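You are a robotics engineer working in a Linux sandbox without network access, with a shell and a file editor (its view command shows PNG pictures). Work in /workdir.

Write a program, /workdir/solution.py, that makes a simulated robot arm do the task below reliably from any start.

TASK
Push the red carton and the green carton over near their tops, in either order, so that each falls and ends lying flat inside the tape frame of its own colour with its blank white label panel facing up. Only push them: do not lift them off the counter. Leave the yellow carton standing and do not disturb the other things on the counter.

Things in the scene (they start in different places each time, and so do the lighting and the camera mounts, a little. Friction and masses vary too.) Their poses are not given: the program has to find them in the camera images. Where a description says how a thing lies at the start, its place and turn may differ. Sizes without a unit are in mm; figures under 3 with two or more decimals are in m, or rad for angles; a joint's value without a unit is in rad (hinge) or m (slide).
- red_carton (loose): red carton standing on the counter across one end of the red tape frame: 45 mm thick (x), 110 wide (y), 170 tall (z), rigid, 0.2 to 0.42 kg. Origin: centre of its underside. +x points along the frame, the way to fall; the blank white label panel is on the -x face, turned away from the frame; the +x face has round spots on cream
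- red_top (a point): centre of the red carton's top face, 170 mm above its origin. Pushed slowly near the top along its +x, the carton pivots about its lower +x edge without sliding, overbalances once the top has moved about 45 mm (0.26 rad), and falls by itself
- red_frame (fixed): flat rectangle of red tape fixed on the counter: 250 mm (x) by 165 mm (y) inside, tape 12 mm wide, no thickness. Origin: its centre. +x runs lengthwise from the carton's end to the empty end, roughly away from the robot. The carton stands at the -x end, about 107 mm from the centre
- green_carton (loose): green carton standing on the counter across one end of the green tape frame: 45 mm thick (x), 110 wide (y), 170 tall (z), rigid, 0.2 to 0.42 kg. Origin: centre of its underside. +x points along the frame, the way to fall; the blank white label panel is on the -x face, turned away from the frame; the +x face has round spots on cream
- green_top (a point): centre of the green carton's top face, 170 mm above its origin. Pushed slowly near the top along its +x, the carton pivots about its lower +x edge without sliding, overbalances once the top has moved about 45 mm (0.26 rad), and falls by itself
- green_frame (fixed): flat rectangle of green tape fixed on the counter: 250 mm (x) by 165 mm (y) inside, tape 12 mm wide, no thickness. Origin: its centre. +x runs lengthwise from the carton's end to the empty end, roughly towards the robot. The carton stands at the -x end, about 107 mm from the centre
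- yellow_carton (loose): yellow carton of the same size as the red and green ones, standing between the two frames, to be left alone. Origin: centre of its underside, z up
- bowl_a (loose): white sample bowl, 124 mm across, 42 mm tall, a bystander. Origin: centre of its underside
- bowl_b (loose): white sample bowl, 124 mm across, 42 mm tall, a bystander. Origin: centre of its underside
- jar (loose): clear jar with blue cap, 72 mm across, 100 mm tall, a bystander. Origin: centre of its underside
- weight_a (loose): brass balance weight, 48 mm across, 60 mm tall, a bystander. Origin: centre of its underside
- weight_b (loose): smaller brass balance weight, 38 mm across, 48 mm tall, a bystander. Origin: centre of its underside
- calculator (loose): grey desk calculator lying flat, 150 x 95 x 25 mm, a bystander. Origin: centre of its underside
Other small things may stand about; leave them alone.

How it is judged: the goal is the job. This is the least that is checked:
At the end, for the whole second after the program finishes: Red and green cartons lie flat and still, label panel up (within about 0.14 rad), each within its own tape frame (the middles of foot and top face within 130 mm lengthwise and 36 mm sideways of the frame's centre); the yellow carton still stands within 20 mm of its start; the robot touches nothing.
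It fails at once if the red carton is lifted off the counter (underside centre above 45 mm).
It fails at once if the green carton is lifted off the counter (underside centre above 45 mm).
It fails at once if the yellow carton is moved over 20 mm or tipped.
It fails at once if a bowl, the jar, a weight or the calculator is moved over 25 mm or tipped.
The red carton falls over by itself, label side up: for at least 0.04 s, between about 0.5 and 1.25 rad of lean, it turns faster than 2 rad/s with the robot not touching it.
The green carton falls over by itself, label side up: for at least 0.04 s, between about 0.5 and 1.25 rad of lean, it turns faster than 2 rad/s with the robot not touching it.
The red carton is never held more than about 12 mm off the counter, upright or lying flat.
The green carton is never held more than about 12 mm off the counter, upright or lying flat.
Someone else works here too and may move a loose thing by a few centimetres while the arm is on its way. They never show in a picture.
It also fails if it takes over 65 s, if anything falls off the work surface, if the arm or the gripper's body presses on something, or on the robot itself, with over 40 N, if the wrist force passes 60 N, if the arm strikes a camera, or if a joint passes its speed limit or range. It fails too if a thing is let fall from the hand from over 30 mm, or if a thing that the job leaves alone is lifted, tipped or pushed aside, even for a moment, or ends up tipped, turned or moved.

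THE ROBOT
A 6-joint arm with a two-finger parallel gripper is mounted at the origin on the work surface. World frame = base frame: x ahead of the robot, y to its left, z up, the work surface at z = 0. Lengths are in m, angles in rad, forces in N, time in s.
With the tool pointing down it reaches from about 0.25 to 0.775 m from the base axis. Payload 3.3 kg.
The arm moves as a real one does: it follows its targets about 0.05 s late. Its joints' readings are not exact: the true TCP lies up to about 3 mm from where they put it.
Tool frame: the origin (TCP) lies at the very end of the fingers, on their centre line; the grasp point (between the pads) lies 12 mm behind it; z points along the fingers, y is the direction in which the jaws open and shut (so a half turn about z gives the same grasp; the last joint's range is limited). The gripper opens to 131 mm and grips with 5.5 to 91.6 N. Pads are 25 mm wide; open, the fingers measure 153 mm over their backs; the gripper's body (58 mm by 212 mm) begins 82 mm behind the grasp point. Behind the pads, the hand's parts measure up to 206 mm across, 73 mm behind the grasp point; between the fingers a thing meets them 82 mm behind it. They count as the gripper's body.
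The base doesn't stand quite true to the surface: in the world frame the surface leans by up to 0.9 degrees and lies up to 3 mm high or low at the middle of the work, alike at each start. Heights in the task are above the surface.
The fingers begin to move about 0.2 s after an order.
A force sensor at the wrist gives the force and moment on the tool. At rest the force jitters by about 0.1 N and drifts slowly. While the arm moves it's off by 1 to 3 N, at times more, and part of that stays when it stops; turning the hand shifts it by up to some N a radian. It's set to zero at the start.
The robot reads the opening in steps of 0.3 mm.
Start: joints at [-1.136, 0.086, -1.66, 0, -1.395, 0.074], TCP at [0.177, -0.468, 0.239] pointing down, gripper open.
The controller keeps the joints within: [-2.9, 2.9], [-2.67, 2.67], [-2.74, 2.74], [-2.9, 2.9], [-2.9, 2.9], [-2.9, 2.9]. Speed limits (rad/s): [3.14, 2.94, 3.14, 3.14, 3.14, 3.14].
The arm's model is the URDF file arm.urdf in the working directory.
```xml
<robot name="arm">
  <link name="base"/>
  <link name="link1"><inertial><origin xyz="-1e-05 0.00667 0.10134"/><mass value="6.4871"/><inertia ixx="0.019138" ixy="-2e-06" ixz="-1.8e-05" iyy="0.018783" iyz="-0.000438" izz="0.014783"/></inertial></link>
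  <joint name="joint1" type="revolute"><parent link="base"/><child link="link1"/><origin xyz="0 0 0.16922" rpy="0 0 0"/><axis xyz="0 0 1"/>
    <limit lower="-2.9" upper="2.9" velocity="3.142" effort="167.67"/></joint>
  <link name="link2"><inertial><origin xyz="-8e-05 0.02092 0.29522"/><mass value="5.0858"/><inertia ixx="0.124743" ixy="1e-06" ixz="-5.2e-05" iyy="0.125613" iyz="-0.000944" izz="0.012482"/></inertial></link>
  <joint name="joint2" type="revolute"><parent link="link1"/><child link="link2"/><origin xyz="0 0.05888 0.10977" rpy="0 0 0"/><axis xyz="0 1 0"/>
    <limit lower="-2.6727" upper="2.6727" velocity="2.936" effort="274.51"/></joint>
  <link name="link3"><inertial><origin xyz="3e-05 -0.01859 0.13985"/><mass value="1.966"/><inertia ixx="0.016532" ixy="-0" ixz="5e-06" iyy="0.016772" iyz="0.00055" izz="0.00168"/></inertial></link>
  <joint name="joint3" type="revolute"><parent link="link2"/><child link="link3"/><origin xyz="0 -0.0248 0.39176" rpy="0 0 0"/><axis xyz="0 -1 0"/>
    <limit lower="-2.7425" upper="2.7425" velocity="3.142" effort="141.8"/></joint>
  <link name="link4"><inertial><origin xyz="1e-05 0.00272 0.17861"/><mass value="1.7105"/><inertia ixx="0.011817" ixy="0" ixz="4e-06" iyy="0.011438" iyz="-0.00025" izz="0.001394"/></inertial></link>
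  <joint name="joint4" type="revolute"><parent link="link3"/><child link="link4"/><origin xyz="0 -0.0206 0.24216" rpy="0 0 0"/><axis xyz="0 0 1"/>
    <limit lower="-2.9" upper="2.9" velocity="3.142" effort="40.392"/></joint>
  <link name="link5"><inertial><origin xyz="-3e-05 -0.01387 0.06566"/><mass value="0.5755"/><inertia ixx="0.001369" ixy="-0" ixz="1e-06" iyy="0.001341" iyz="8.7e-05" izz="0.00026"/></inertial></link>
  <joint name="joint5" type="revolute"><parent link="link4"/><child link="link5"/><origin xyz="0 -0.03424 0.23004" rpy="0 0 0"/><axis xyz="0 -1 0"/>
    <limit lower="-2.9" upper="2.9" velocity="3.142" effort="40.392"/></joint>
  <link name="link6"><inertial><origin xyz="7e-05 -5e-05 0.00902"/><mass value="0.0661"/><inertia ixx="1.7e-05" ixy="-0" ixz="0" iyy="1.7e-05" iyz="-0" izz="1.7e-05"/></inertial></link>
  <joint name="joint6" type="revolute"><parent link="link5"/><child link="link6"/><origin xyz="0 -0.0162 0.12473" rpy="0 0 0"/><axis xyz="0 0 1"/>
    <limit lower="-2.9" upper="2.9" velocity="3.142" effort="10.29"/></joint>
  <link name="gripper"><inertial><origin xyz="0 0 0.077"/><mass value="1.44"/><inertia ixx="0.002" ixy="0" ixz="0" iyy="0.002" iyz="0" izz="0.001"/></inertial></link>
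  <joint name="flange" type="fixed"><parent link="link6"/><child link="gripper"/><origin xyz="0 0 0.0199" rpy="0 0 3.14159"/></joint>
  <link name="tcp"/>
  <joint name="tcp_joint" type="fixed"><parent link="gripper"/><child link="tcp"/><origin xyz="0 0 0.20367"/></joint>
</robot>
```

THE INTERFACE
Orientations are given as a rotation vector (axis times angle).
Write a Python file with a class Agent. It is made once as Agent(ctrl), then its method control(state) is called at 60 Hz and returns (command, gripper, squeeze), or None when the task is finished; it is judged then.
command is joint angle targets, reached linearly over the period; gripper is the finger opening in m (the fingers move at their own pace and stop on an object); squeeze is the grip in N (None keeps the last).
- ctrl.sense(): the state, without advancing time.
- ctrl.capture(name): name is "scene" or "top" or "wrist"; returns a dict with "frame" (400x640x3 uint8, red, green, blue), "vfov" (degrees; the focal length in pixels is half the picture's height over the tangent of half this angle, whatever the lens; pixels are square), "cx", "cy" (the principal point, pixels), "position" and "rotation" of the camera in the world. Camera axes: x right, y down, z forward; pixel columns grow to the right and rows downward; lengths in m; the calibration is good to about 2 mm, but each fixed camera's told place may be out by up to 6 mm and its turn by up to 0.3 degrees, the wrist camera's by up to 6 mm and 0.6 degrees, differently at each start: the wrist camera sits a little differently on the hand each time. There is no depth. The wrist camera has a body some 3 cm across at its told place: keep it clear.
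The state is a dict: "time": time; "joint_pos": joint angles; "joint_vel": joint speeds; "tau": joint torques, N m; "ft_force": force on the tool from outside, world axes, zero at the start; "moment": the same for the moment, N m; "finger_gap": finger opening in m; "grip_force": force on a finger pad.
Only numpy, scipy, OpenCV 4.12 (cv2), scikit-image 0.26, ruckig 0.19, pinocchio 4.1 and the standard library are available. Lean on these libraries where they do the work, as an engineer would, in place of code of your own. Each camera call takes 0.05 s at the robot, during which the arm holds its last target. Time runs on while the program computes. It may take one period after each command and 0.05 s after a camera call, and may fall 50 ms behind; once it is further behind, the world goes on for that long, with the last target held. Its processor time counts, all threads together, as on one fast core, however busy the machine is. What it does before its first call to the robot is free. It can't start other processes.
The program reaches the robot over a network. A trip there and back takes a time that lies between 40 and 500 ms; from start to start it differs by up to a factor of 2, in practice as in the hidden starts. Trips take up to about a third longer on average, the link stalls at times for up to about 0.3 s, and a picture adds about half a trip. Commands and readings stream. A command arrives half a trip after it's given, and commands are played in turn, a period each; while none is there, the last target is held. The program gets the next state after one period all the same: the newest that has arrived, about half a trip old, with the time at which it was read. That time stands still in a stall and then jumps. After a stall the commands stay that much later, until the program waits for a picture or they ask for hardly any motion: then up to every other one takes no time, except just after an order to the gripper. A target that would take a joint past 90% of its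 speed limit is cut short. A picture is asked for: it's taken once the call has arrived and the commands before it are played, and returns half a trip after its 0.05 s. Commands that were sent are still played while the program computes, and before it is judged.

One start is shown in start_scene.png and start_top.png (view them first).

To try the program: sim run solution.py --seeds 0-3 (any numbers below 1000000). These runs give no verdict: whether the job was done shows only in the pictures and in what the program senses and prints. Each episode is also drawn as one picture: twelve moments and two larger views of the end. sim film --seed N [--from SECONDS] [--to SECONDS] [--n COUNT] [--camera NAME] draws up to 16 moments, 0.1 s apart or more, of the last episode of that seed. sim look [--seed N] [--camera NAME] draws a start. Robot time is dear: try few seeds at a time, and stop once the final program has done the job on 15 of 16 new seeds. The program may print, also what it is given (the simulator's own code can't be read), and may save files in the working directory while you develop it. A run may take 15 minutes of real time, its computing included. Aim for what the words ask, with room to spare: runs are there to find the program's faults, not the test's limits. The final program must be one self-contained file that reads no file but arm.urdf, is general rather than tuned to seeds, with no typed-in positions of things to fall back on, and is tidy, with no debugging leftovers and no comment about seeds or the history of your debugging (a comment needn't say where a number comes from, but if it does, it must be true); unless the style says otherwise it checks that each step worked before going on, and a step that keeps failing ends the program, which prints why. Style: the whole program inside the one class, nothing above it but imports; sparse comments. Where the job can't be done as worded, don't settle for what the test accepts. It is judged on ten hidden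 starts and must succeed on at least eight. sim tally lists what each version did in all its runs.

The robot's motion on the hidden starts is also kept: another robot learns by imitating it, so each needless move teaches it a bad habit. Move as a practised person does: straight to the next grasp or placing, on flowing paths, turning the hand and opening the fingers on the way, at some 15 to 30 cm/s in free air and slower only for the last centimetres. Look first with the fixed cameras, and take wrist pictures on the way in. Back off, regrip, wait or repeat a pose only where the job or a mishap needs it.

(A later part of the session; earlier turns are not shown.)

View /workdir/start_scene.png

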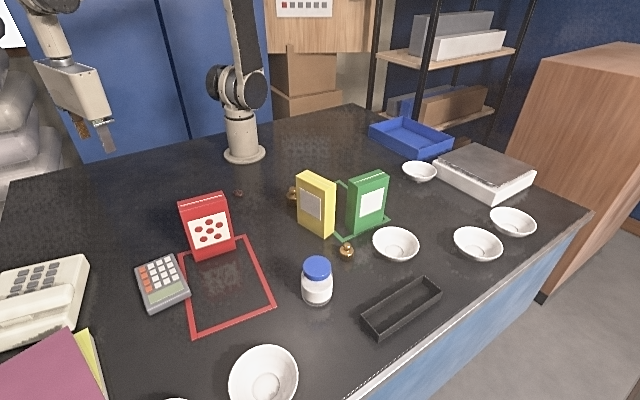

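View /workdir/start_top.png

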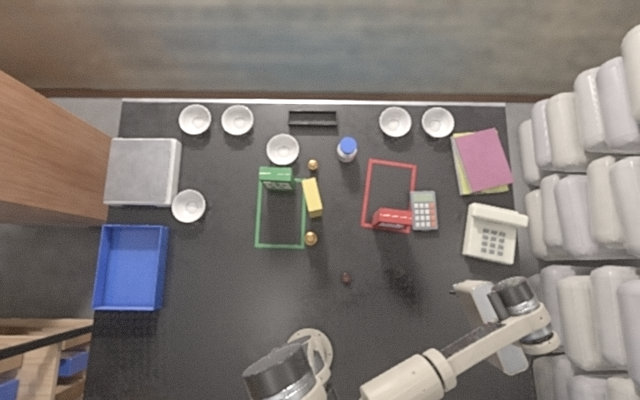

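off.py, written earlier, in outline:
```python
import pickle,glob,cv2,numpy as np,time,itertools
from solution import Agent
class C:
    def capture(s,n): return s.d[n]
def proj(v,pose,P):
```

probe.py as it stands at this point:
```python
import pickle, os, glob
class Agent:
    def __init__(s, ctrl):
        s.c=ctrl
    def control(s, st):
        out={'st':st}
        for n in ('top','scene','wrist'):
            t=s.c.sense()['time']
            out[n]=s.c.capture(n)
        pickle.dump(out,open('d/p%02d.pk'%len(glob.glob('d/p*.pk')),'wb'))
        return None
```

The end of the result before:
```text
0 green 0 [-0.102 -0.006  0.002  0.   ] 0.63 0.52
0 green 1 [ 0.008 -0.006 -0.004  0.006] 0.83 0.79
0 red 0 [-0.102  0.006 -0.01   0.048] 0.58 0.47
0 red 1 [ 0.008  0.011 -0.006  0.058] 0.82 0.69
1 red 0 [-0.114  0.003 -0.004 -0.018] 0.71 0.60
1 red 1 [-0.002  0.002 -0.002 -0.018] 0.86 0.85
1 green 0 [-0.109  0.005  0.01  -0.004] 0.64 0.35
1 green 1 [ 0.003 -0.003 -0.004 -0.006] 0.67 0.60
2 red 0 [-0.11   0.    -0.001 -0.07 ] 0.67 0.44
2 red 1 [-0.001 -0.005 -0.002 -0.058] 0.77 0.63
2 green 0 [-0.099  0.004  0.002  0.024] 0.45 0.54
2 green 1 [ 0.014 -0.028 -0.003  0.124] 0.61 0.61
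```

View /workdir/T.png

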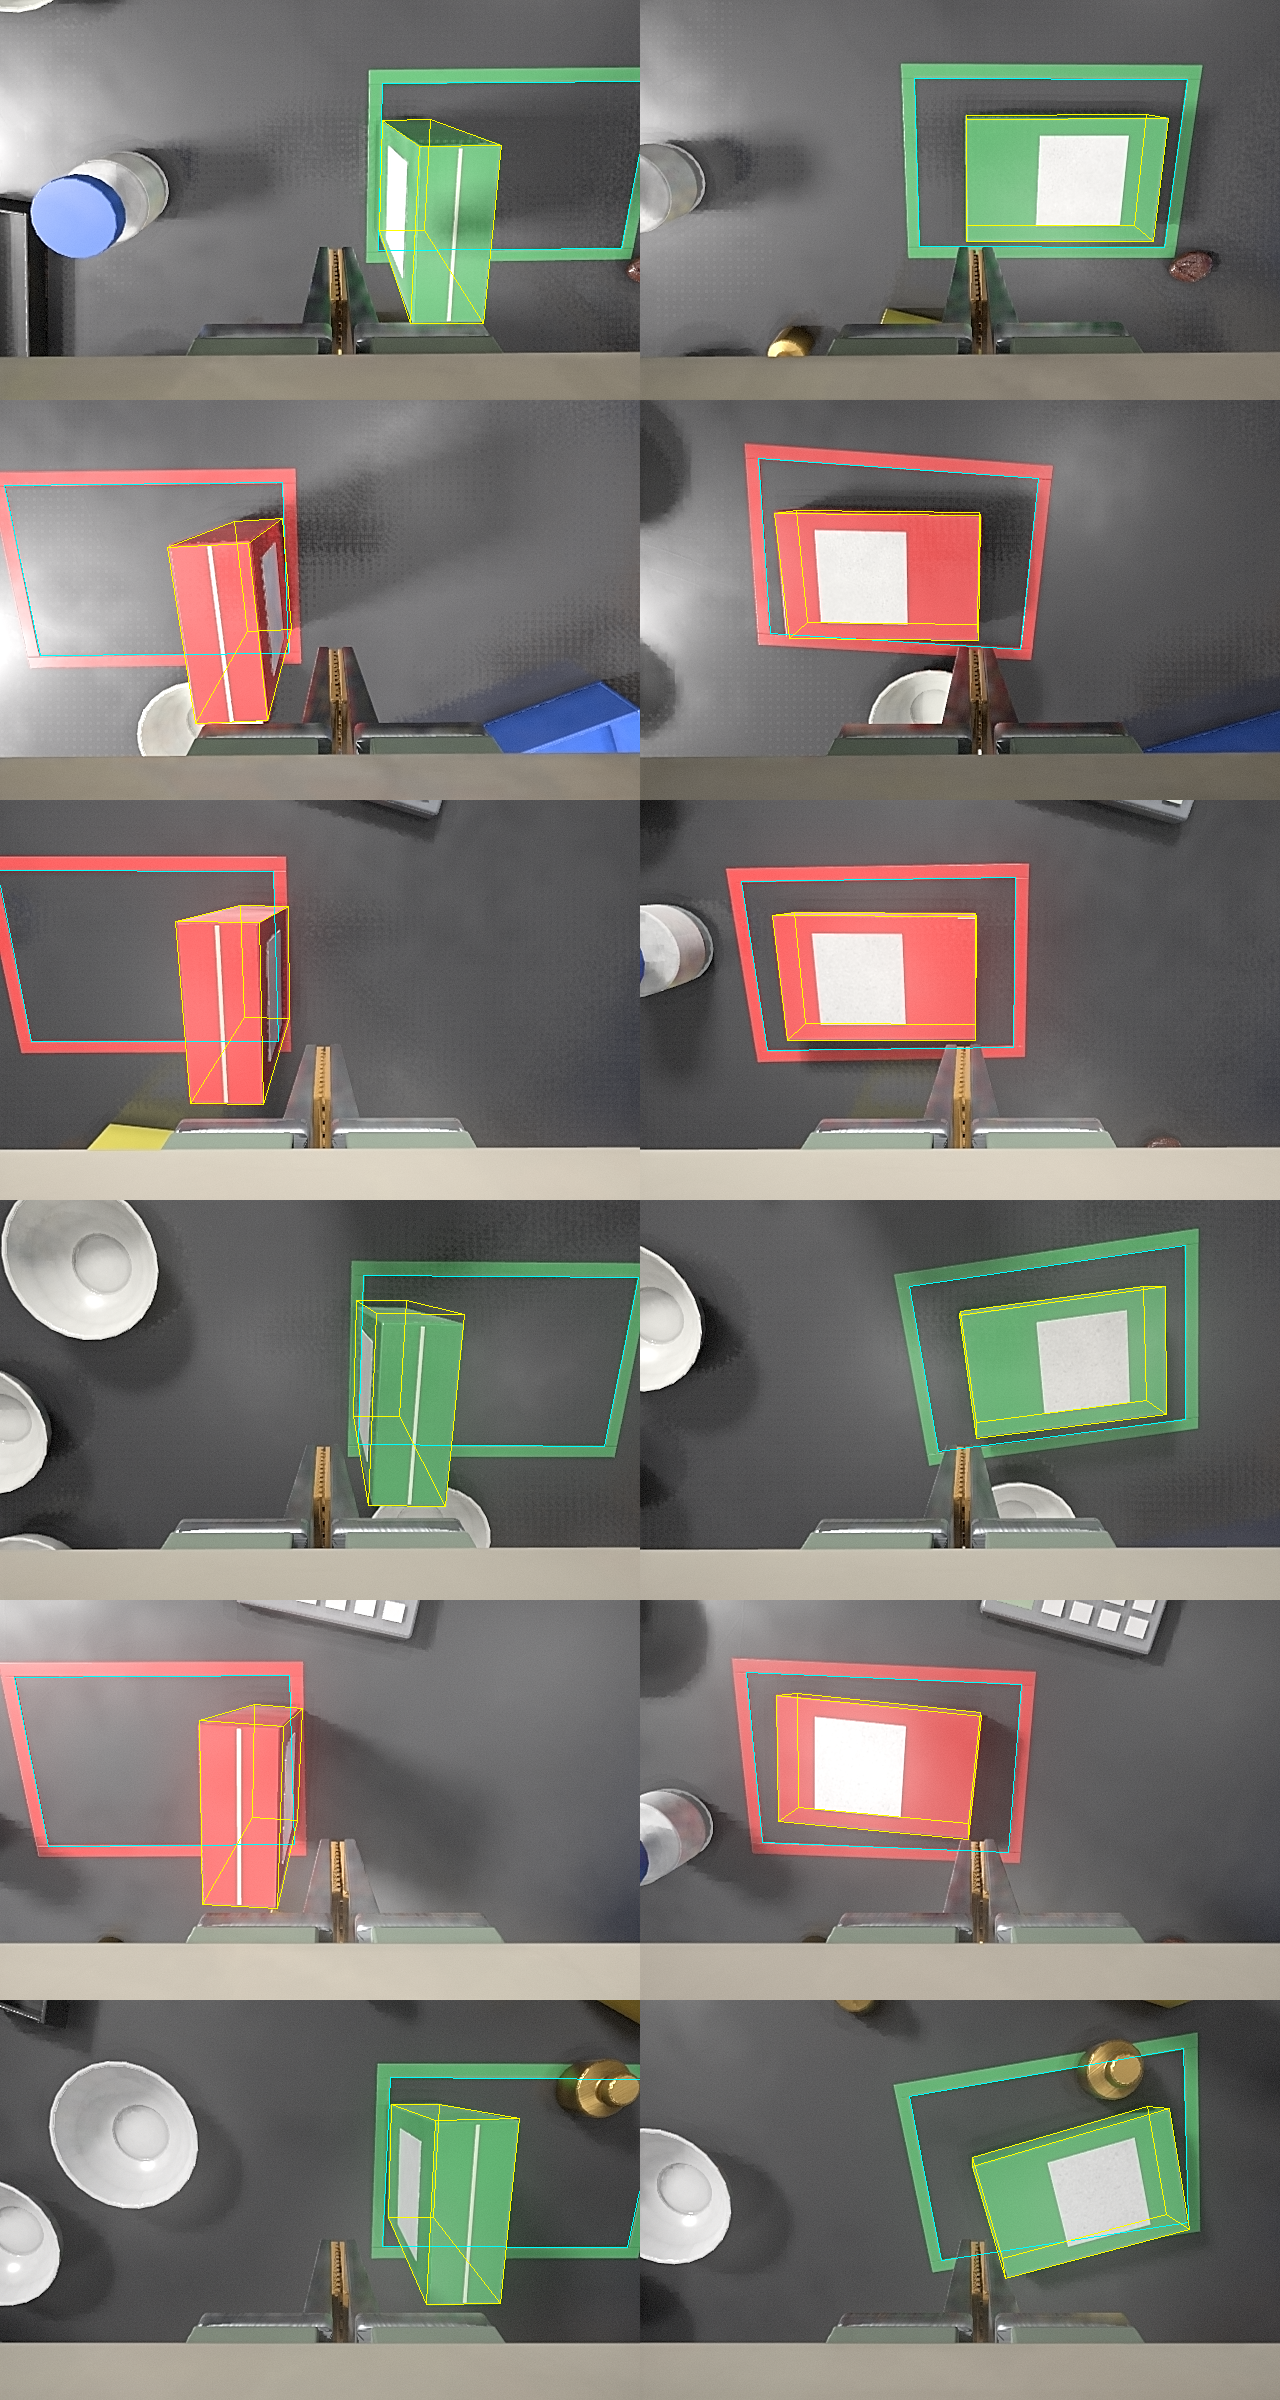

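```bash
cd /workdir; cat solution.py wrap.txt > dbg.py; sim run dbg.py --seeds 12-21 | grep -v -e drawn -e printed -e '\] 0$'
cat > diff.py <<'E'
import pickle,sys,cv2,numpy as np
L=[]
for n in sys.argv[1:]:
  shots,log=pickle.load(open('d/r%03d.pk'%int(n),'rb'))
  a=shots[0][2]['frame'];b=shots[-2][2]['frame']
  im=np.hstack([x[100:300,170:490] for x in(a,b,cv2.absdiff(a,b)*2)])
  L.append(im)
if len(L)%2:L.append(L[0]*0)
cv2.imwrite('T.png',np.vstack([np.hstack(L[i:i+2]) for i in range(0,len(L),2)])[...,::-1])
E
python3 diff.py $(seq 0 12)
```

View /workdir/T.png

```text
seed 12: ran (12.1 s, 0.05 s of it while the program computed)
  peaks (forces smoothed over 0.04 s; joint_speed as a share of its limit): {'wrist_N': 4.49, 'joint_speed': 0.24}
    green wrist 2.4167 [-0.006  0.009 -0.     0.   ] 0.65 [-0.105 -0.001  0.001  0.012] 0.46
    green after 4.9167 0.87 [ 0.001  0.    -0.003  0.012] 0.97
    red wrist 7.65 [ 0.007 -0.006  0.011  0.   ] 0.7 [-0.104  0.004 -0.011 -0.052] 0.51
    red after 10.2 0.7 [ 0.003 -0.001 -0.004 -0.046] 0.7
    d/r005.pk
seed 13: ran (12.28 s, 0.05 s of it while the program computed)
  peaks (forces smoothed over 0.04 s; joint_speed as a share of its limit): {'wrist_N': 4.7, 'joint_speed': 0.25}
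    green wrist 2.5417 [0.012 0.008 0.001 0.   ] 0.47 [-0.108  0.006 -0.     0.048] 0.41
    green after 5.0833 0.78 [ 0.003  0.012 -0.004  0.054] 0.72
    red wrist 7.6167 [-0.013 -0.006  0.007 -0.012] 0.7 [-0.112  0.001 -0.003 -0.058] 0.5
    red after 10.275 0.88 [ 0.    -0.005 -0.003 -0.058] 0.82
    d/r004.pk
seed 14: ran (12.11 s, 0.05 s of it while the program computed)
  peaks (forces smoothed over 0.04 s; joint_speed as a share of its limit): {'wrist_N': 3.63, 'joint_speed': 0.27}
    green wrist 2.3917 [-0.001  0.005 -0.002 -0.006] 0.64 [-0.103  0.007  0.001 -0.04 ] 0.48
    green after 4.8833 0.86 [ 0.004  0.002 -0.003 -0.046] 0.82
    red wrist 7.7917 [ 0.005 -0.003  0.008  0.006] 0.51 [-0.105 -0.003 -0.008 -0.03 ] 0.46
    red after 10.3 0.64 [ 0.012 -0.042 -0.003 -0.048] 0.69
    d/r006.pk
seed 15: ran (10.2 s, 0.05 s of it while the program computed)
  peaks (forces smoothed over 0.04 s; joint_speed as a share of its limit): {'wrist_N': 4.51, 'joint_speed': 0.33}
    green wrist 2.9583 [-0.01   0.003  0.002 -0.006] 0.57 [-0.111  0.007  0.002 -0.024] 0.37
    green after 5.45 0.73 [-0.001  0.002 -0.004 -0.03 ] 0.58
    Stopped: the hand cannot reach [0.34  0.383 0.215]
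    d/r003.pk
seed 16: ran (11.21 s)
  peaks (forces smoothed over 0.04 s; joint_speed as a share of its limit): {'wrist_N': 4.58, 'joint_speed': 0.35}
    red wrist 1.85 [0.007 0.006 0.004 0.006] 0.6 [-0.103 -0.004 -0.005 -0.048] 0.37
    red after 4.3833 0.84 [ 0.006 -0.009 -0.003 -0.048] 0.66
    green wrist 6.7167 [-0.007 -0.005  0.005  0.   ] 0.49 [-0.1    0.007 -0.001 -0.042] 0.36
    green after 9.2667 0.56 [ 0.008  0.002 -0.003 -0.042] 0.49
    d/r007.pk
seed 17: ran (12.11 s)
  peaks (forces smoothed over 0.04 s; joint_speed as a share of its limit): {'wrist_N': 4.8, 'joint_speed': 0.28}
    green wrist 2.4667 [-0.008  0.013  0.004 -0.006] 0.51 [-0.101 -0.008 -0.006  0.006] 0.31
    green after 5.0 0.69 [ 0.006 -0.007 -0.004  0.006] 0.75
    red wrist 7.5333 [ 0.013 -0.011  0.007 -0.012] 0.44 [-0.114 -0.004 -0.003 -0.042] 0.55
    red after 10.1417 0.67 [-0.009 -0.004 -0.005 -0.002] 0.66
    d/r008.pk
seed 18: ran (11.62 s, 0.05 s of it while the program computed)
  peaks (forces smoothed over 0.04 s; joint_speed as a share of its limit): {'wrist_N': 2.64, 'joint_speed': 0.41}
    red wrist 1.8333 [ 0.004 -0.005  0.006  0.006] 0.49 [-0.114 -0.004 -0.001  0.042] 0.5
    red after 4.3417 0.8 [-0.004  0.003 -0.004  0.042] 0.81
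    green wrist 7.2 [-0.001  0.001  0.005 -0.012] 0.57 [-0.1   -0.008  0.002  0.018] 0.57
    green after 9.725 0.82 [ 0.007 -0.006 -0.003  0.024] 0.85
    d/r009.pk
seed 19: ran (11.22 s)
  peaks (forces smoothed over 0.04 s; joint_speed as a share of its limit): {'wrist_N': 1.93, 'joint_speed': 0.41}
    red wrist 2.0583 [ 0.002 -0.012  0.    -0.012] 0.53 [-0.103  0.008 -0.004 -0.012] 0.41
    red after 4.5917 0.69 [ 0.004  0.006 -0.004 -0.012] 0.52
    green wrist 6.7 [-0.002  0.005 -0.002 -0.018] 0.43 [-0.103  0.001  0.002 -0.006] 0.35
    green after 9.2333 0.63 [ 0.003  0.    -0.002 -0.006] 0.59
    d/r010.pk
seed 20: ran (11.3 s)
  peaks (forces smoothed over 0.04 s; joint_speed as a share of its limit): {'wrist_N': 2.0, 'joint_speed': 0.35}
    red wrist 1.2417 [ 0.001  0.005  0.003 -0.006] 0.51 [-0.107  0.003 -0.009 -0.018] 0.39
    red after 3.7833 0.58 [-0.001  0.001 -0.005 -0.018] 0.66
    green wrist 6.75 [-0.004 -0.002  0.001  0.   ] 0.53 [-0.11   0.004  0.001 -0.058] 0.35
    green after 9.275 0.74 [-0.005 -0.002 -0.002 -0.058] 0.71
    d/r011.pk
seed 21: ran (11.62 s)
  peaks (forces smoothed over 0.04 s; joint_speed as a share of its limit): {'wrist_N': 1.9, 'joint_speed': 0.29}
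    green wrist 2.7167 [0.001 0.012 0.002 0.006] 0.41 [-0.102  0.002 -0.002 -0.036] 0.31
    green after 5.2417 0.61 [-0.011  0.001 -0.004 -0.054] 0.55
    red wrist 7.05 [-0.    -0.012  0.004 -0.018] 0.45 [-0.105 -0.004 -0.004  0.054] 0.48
    red after 9.5667 0.49 [ 0.003  0.002 -0.004  0.054] 0.57
    d/r012.pk
10 run
```

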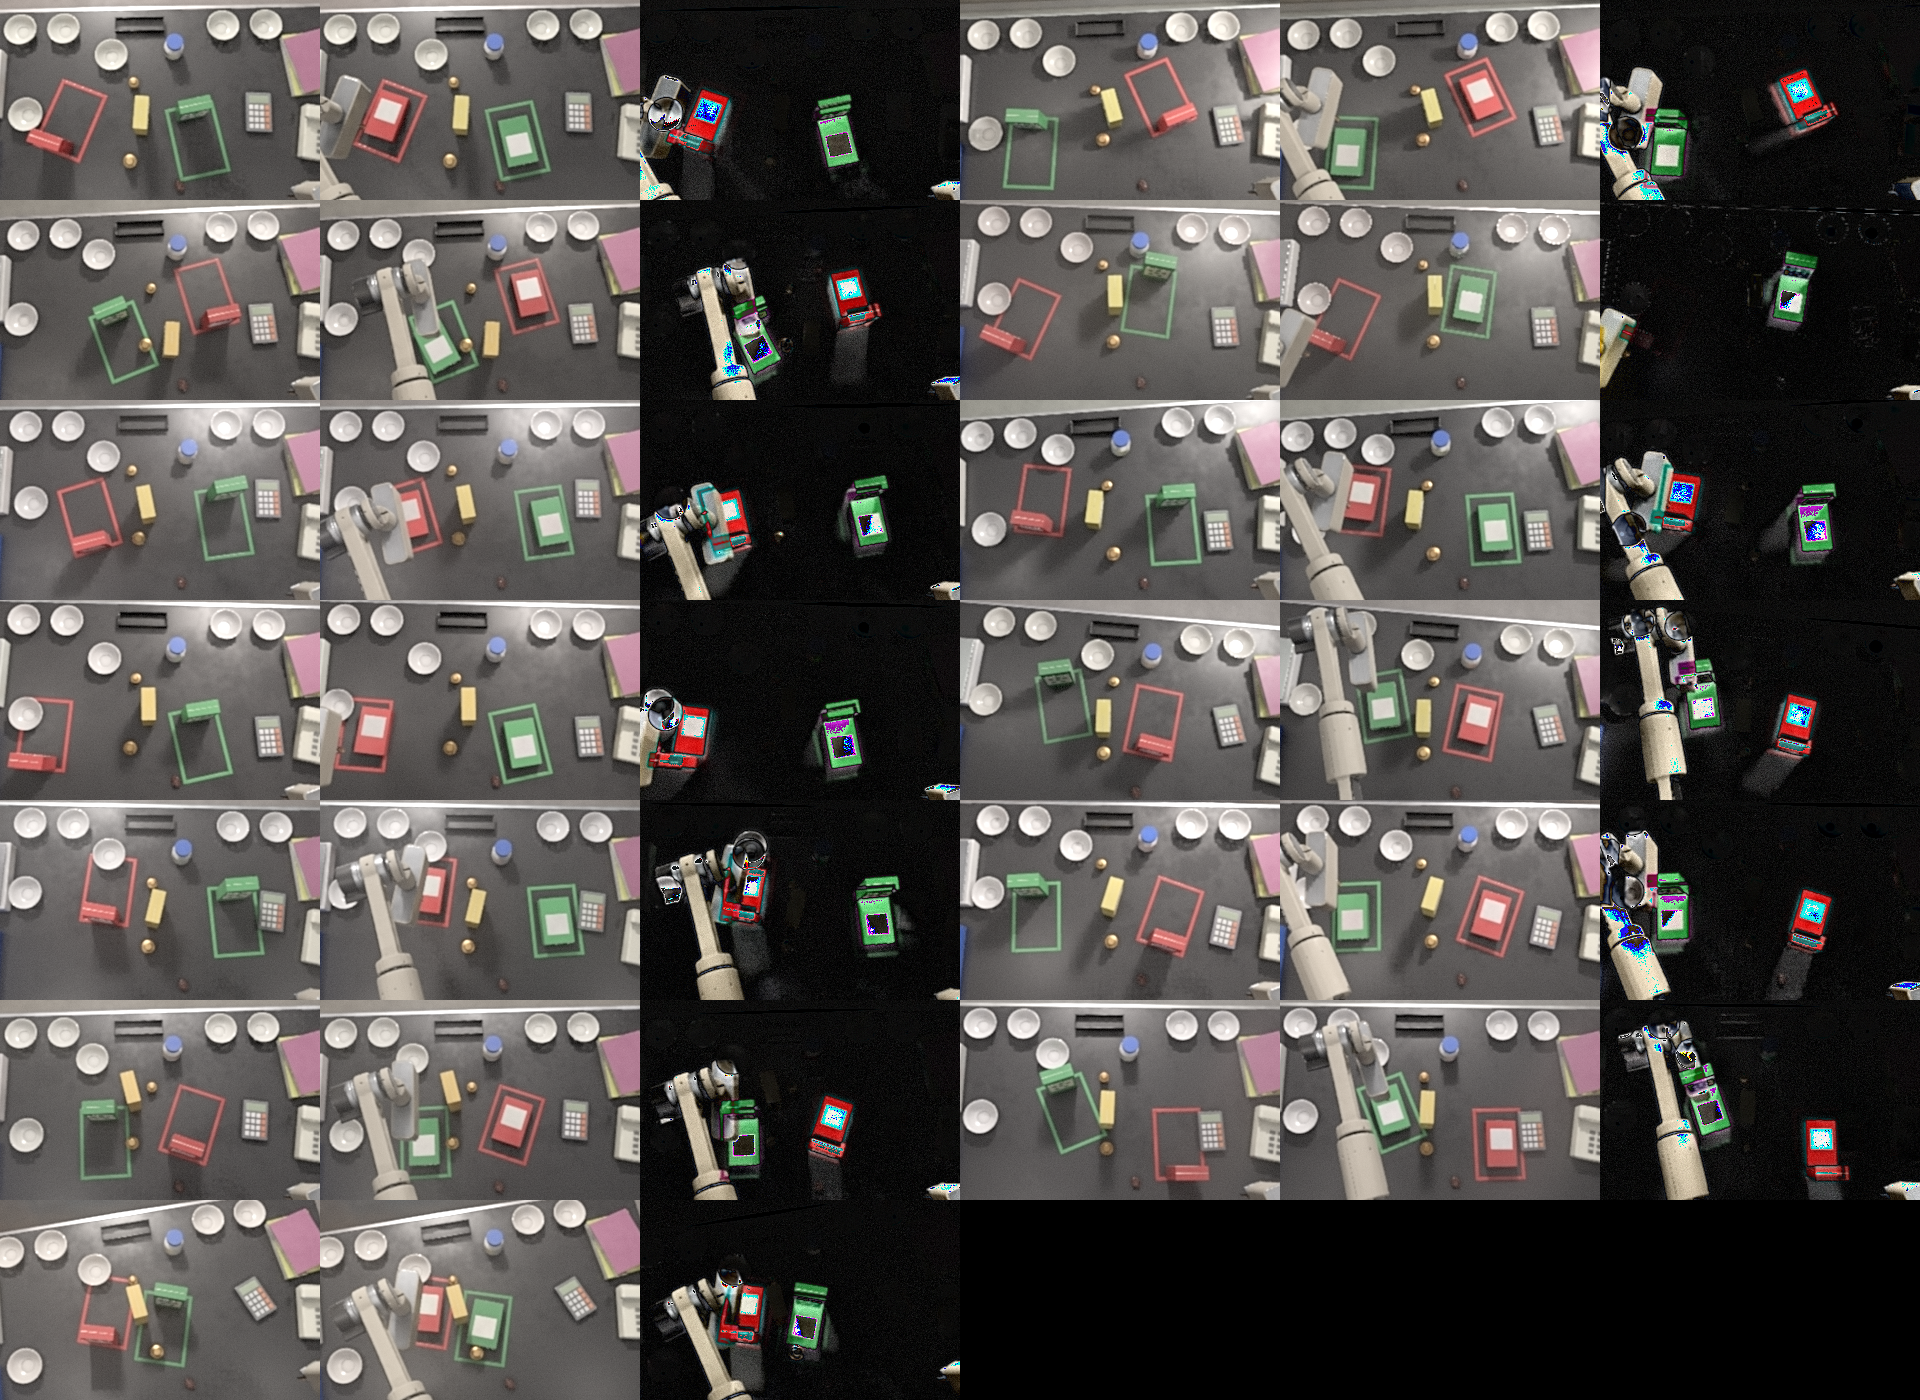

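```bash
cd /workdir; cat > rect.py <<'E'
from off import *
import sys
c=C();a=Agent(c);rows=[]
def rect(v,fr,z=0):
    xs=np.arange(-.2,.22,.001);ys=np.arange(-.19,.19,.001)
    P=np.stack(np.meshgrid(xs,ys,[z],indexing='ij'),-1).reshape(-1,3)
    U=proj(v,fr,P).reshape(len(xs),len(ys),2).astype(np.float32)
    im=cv2.remap(v['image'],U,None,cv2.INTER_LINEAR)
    cv2.rectangle(im,(190-55,200-85),(190+55,200+85),(0,255,255));return im
for arg in sys.argv[1:]:
  n,col=arg.split(':')
  shots,log=pickle.load(open('d/r%03d.pk'%int(n),'rb'))
  c.d={'top':shots[0][2]};v=a.look('top')
  F=a.fit_frame(v,col,a.seek_frame(v,col))[0];L=[rect(v,F),rect(v,F,.042)];print(arg,F)
  for _,t,d in shots:
    c.d={'w':d};v=a.look('w')
    if _=='wrist' and np.linalg.norm(F[:2]-v['eye'][:2])<.23: L.append(rect(v,a.fit_frame(v,col,F)[0]))
  rows.append(np.hstack((L+[L[0]*0]*2)[:4]))
cv2.imwrite('T.png',np.vstack(rows)[...,::-1])
E
python3 rect.py 6:red 3:red 8:red 12:green 2:green
```

View /workdir/T.png

```text
6:red [ 0.4315  0.372   0.     -0.06  ]
3:red [ 0.497   0.3255  0.     -0.366 ]
8:red [ 0.6155  0.161   0.     -0.102 ]
12:green [ 0.4925     -0.0745      0.          2.82359265]
2:green [0.448      0.0835     0.         3.47759265]
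```

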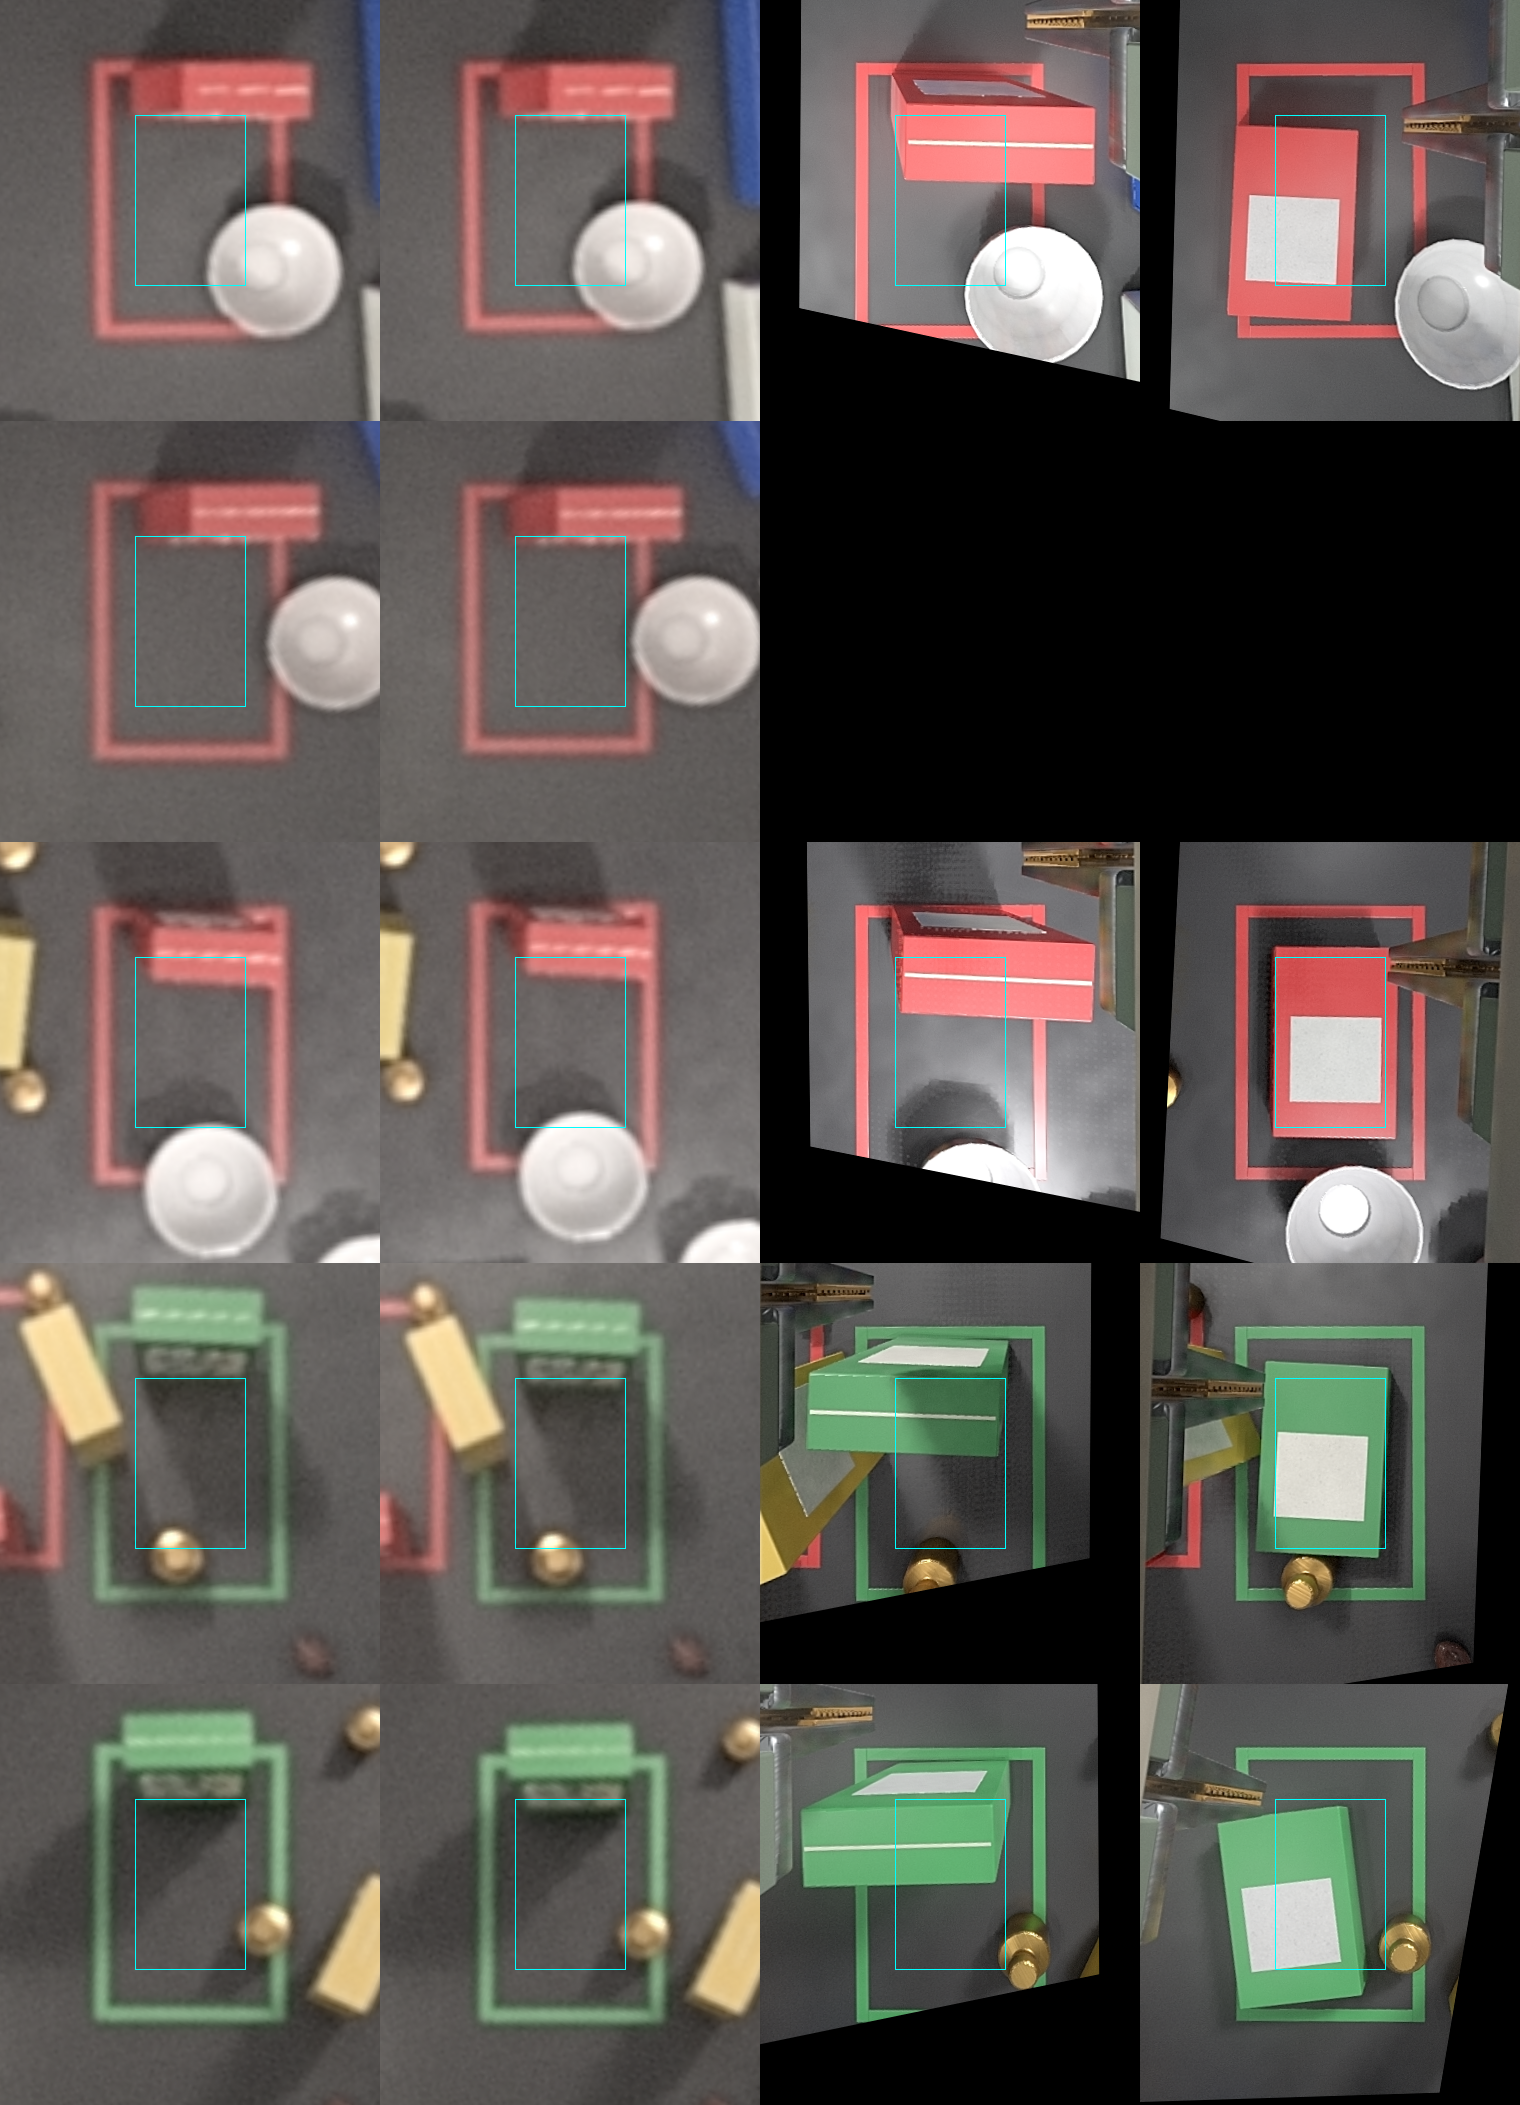

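```bash
cd /workdir; cat > probe.py <<'E'
import pickle, time
class Agent:
    def __init__(s, ctrl):
        s.c=ctrl
    def control(s, st):
        out={n:s.c.capture(n) for n in ('top',)}
        f='d/q%d.pk'%(out['top']['position'][0]*1e9)
        pickle.dump(out,open(f,'wb'));print(f)
        return None
E
sim run probe.py --seeds 100-139 > probe.log
python3 - <<'E'
import re,os,pickle
for s,f in re.findall(r'seed (\d+): ran.*?(d/q\d+.pk)',open('probe.log').read(),re.S): os.rename(f,'d/p%s.pk'%s)
for r,s in zip(range(3,13),(15,13,12,14,16,17,18,19,20,21)):
    pickle.dump({'top':pickle.load(open('d/r%03d.pk'%r,'rb'))[0][0][2]},open('d/p%d.pk'%s,'wb'))
E
cat > all.py <<'E'
from off import *
c=C();a=Agent(c);L=[]
def rect(v,fr,z=0):
    xs=np.arange(-.17,.17,.002);ys=np.arange(-.14,.14,.002)
    P=np.stack(np.meshgrid(xs,ys,[z],indexing='ij'),-1).reshape(-1,3)
    U=proj(v,fr,P).reshape(len(xs),len(ys),2).astype(np.float32)
    return cv2.remap(v['image'],U,None,cv2.INTER_LINEAR)
for n in sorted(int(f[3:-3]) for f in glob.glob('d/p*.pk')):
  c.d=pickle.load(open('d/p%02d.pk'%n,'rb'));v=a.look('top')
  for col in('red','green'):
    F,q=a.fit_frame(v,col,a.seek_frame(v,col));im=rect(v,F,.03)
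    cv2.rectangle(im,(70-27,85-42),(70+27,85+42),(0,255,255));cv2.putText(im,'%d %.2f'%(n,q),(2,12),0,.45,(255,255,0));L.append(im)
L+=[L[0]*0]*(-len(L)%14)
cv2.imwrite('T.png',np.vstack([np.hstack(L[i:i+14]) for i in range(0,len(L),14)])[...,::-1])
E
python3 all.py
```

View /workdir/T.png

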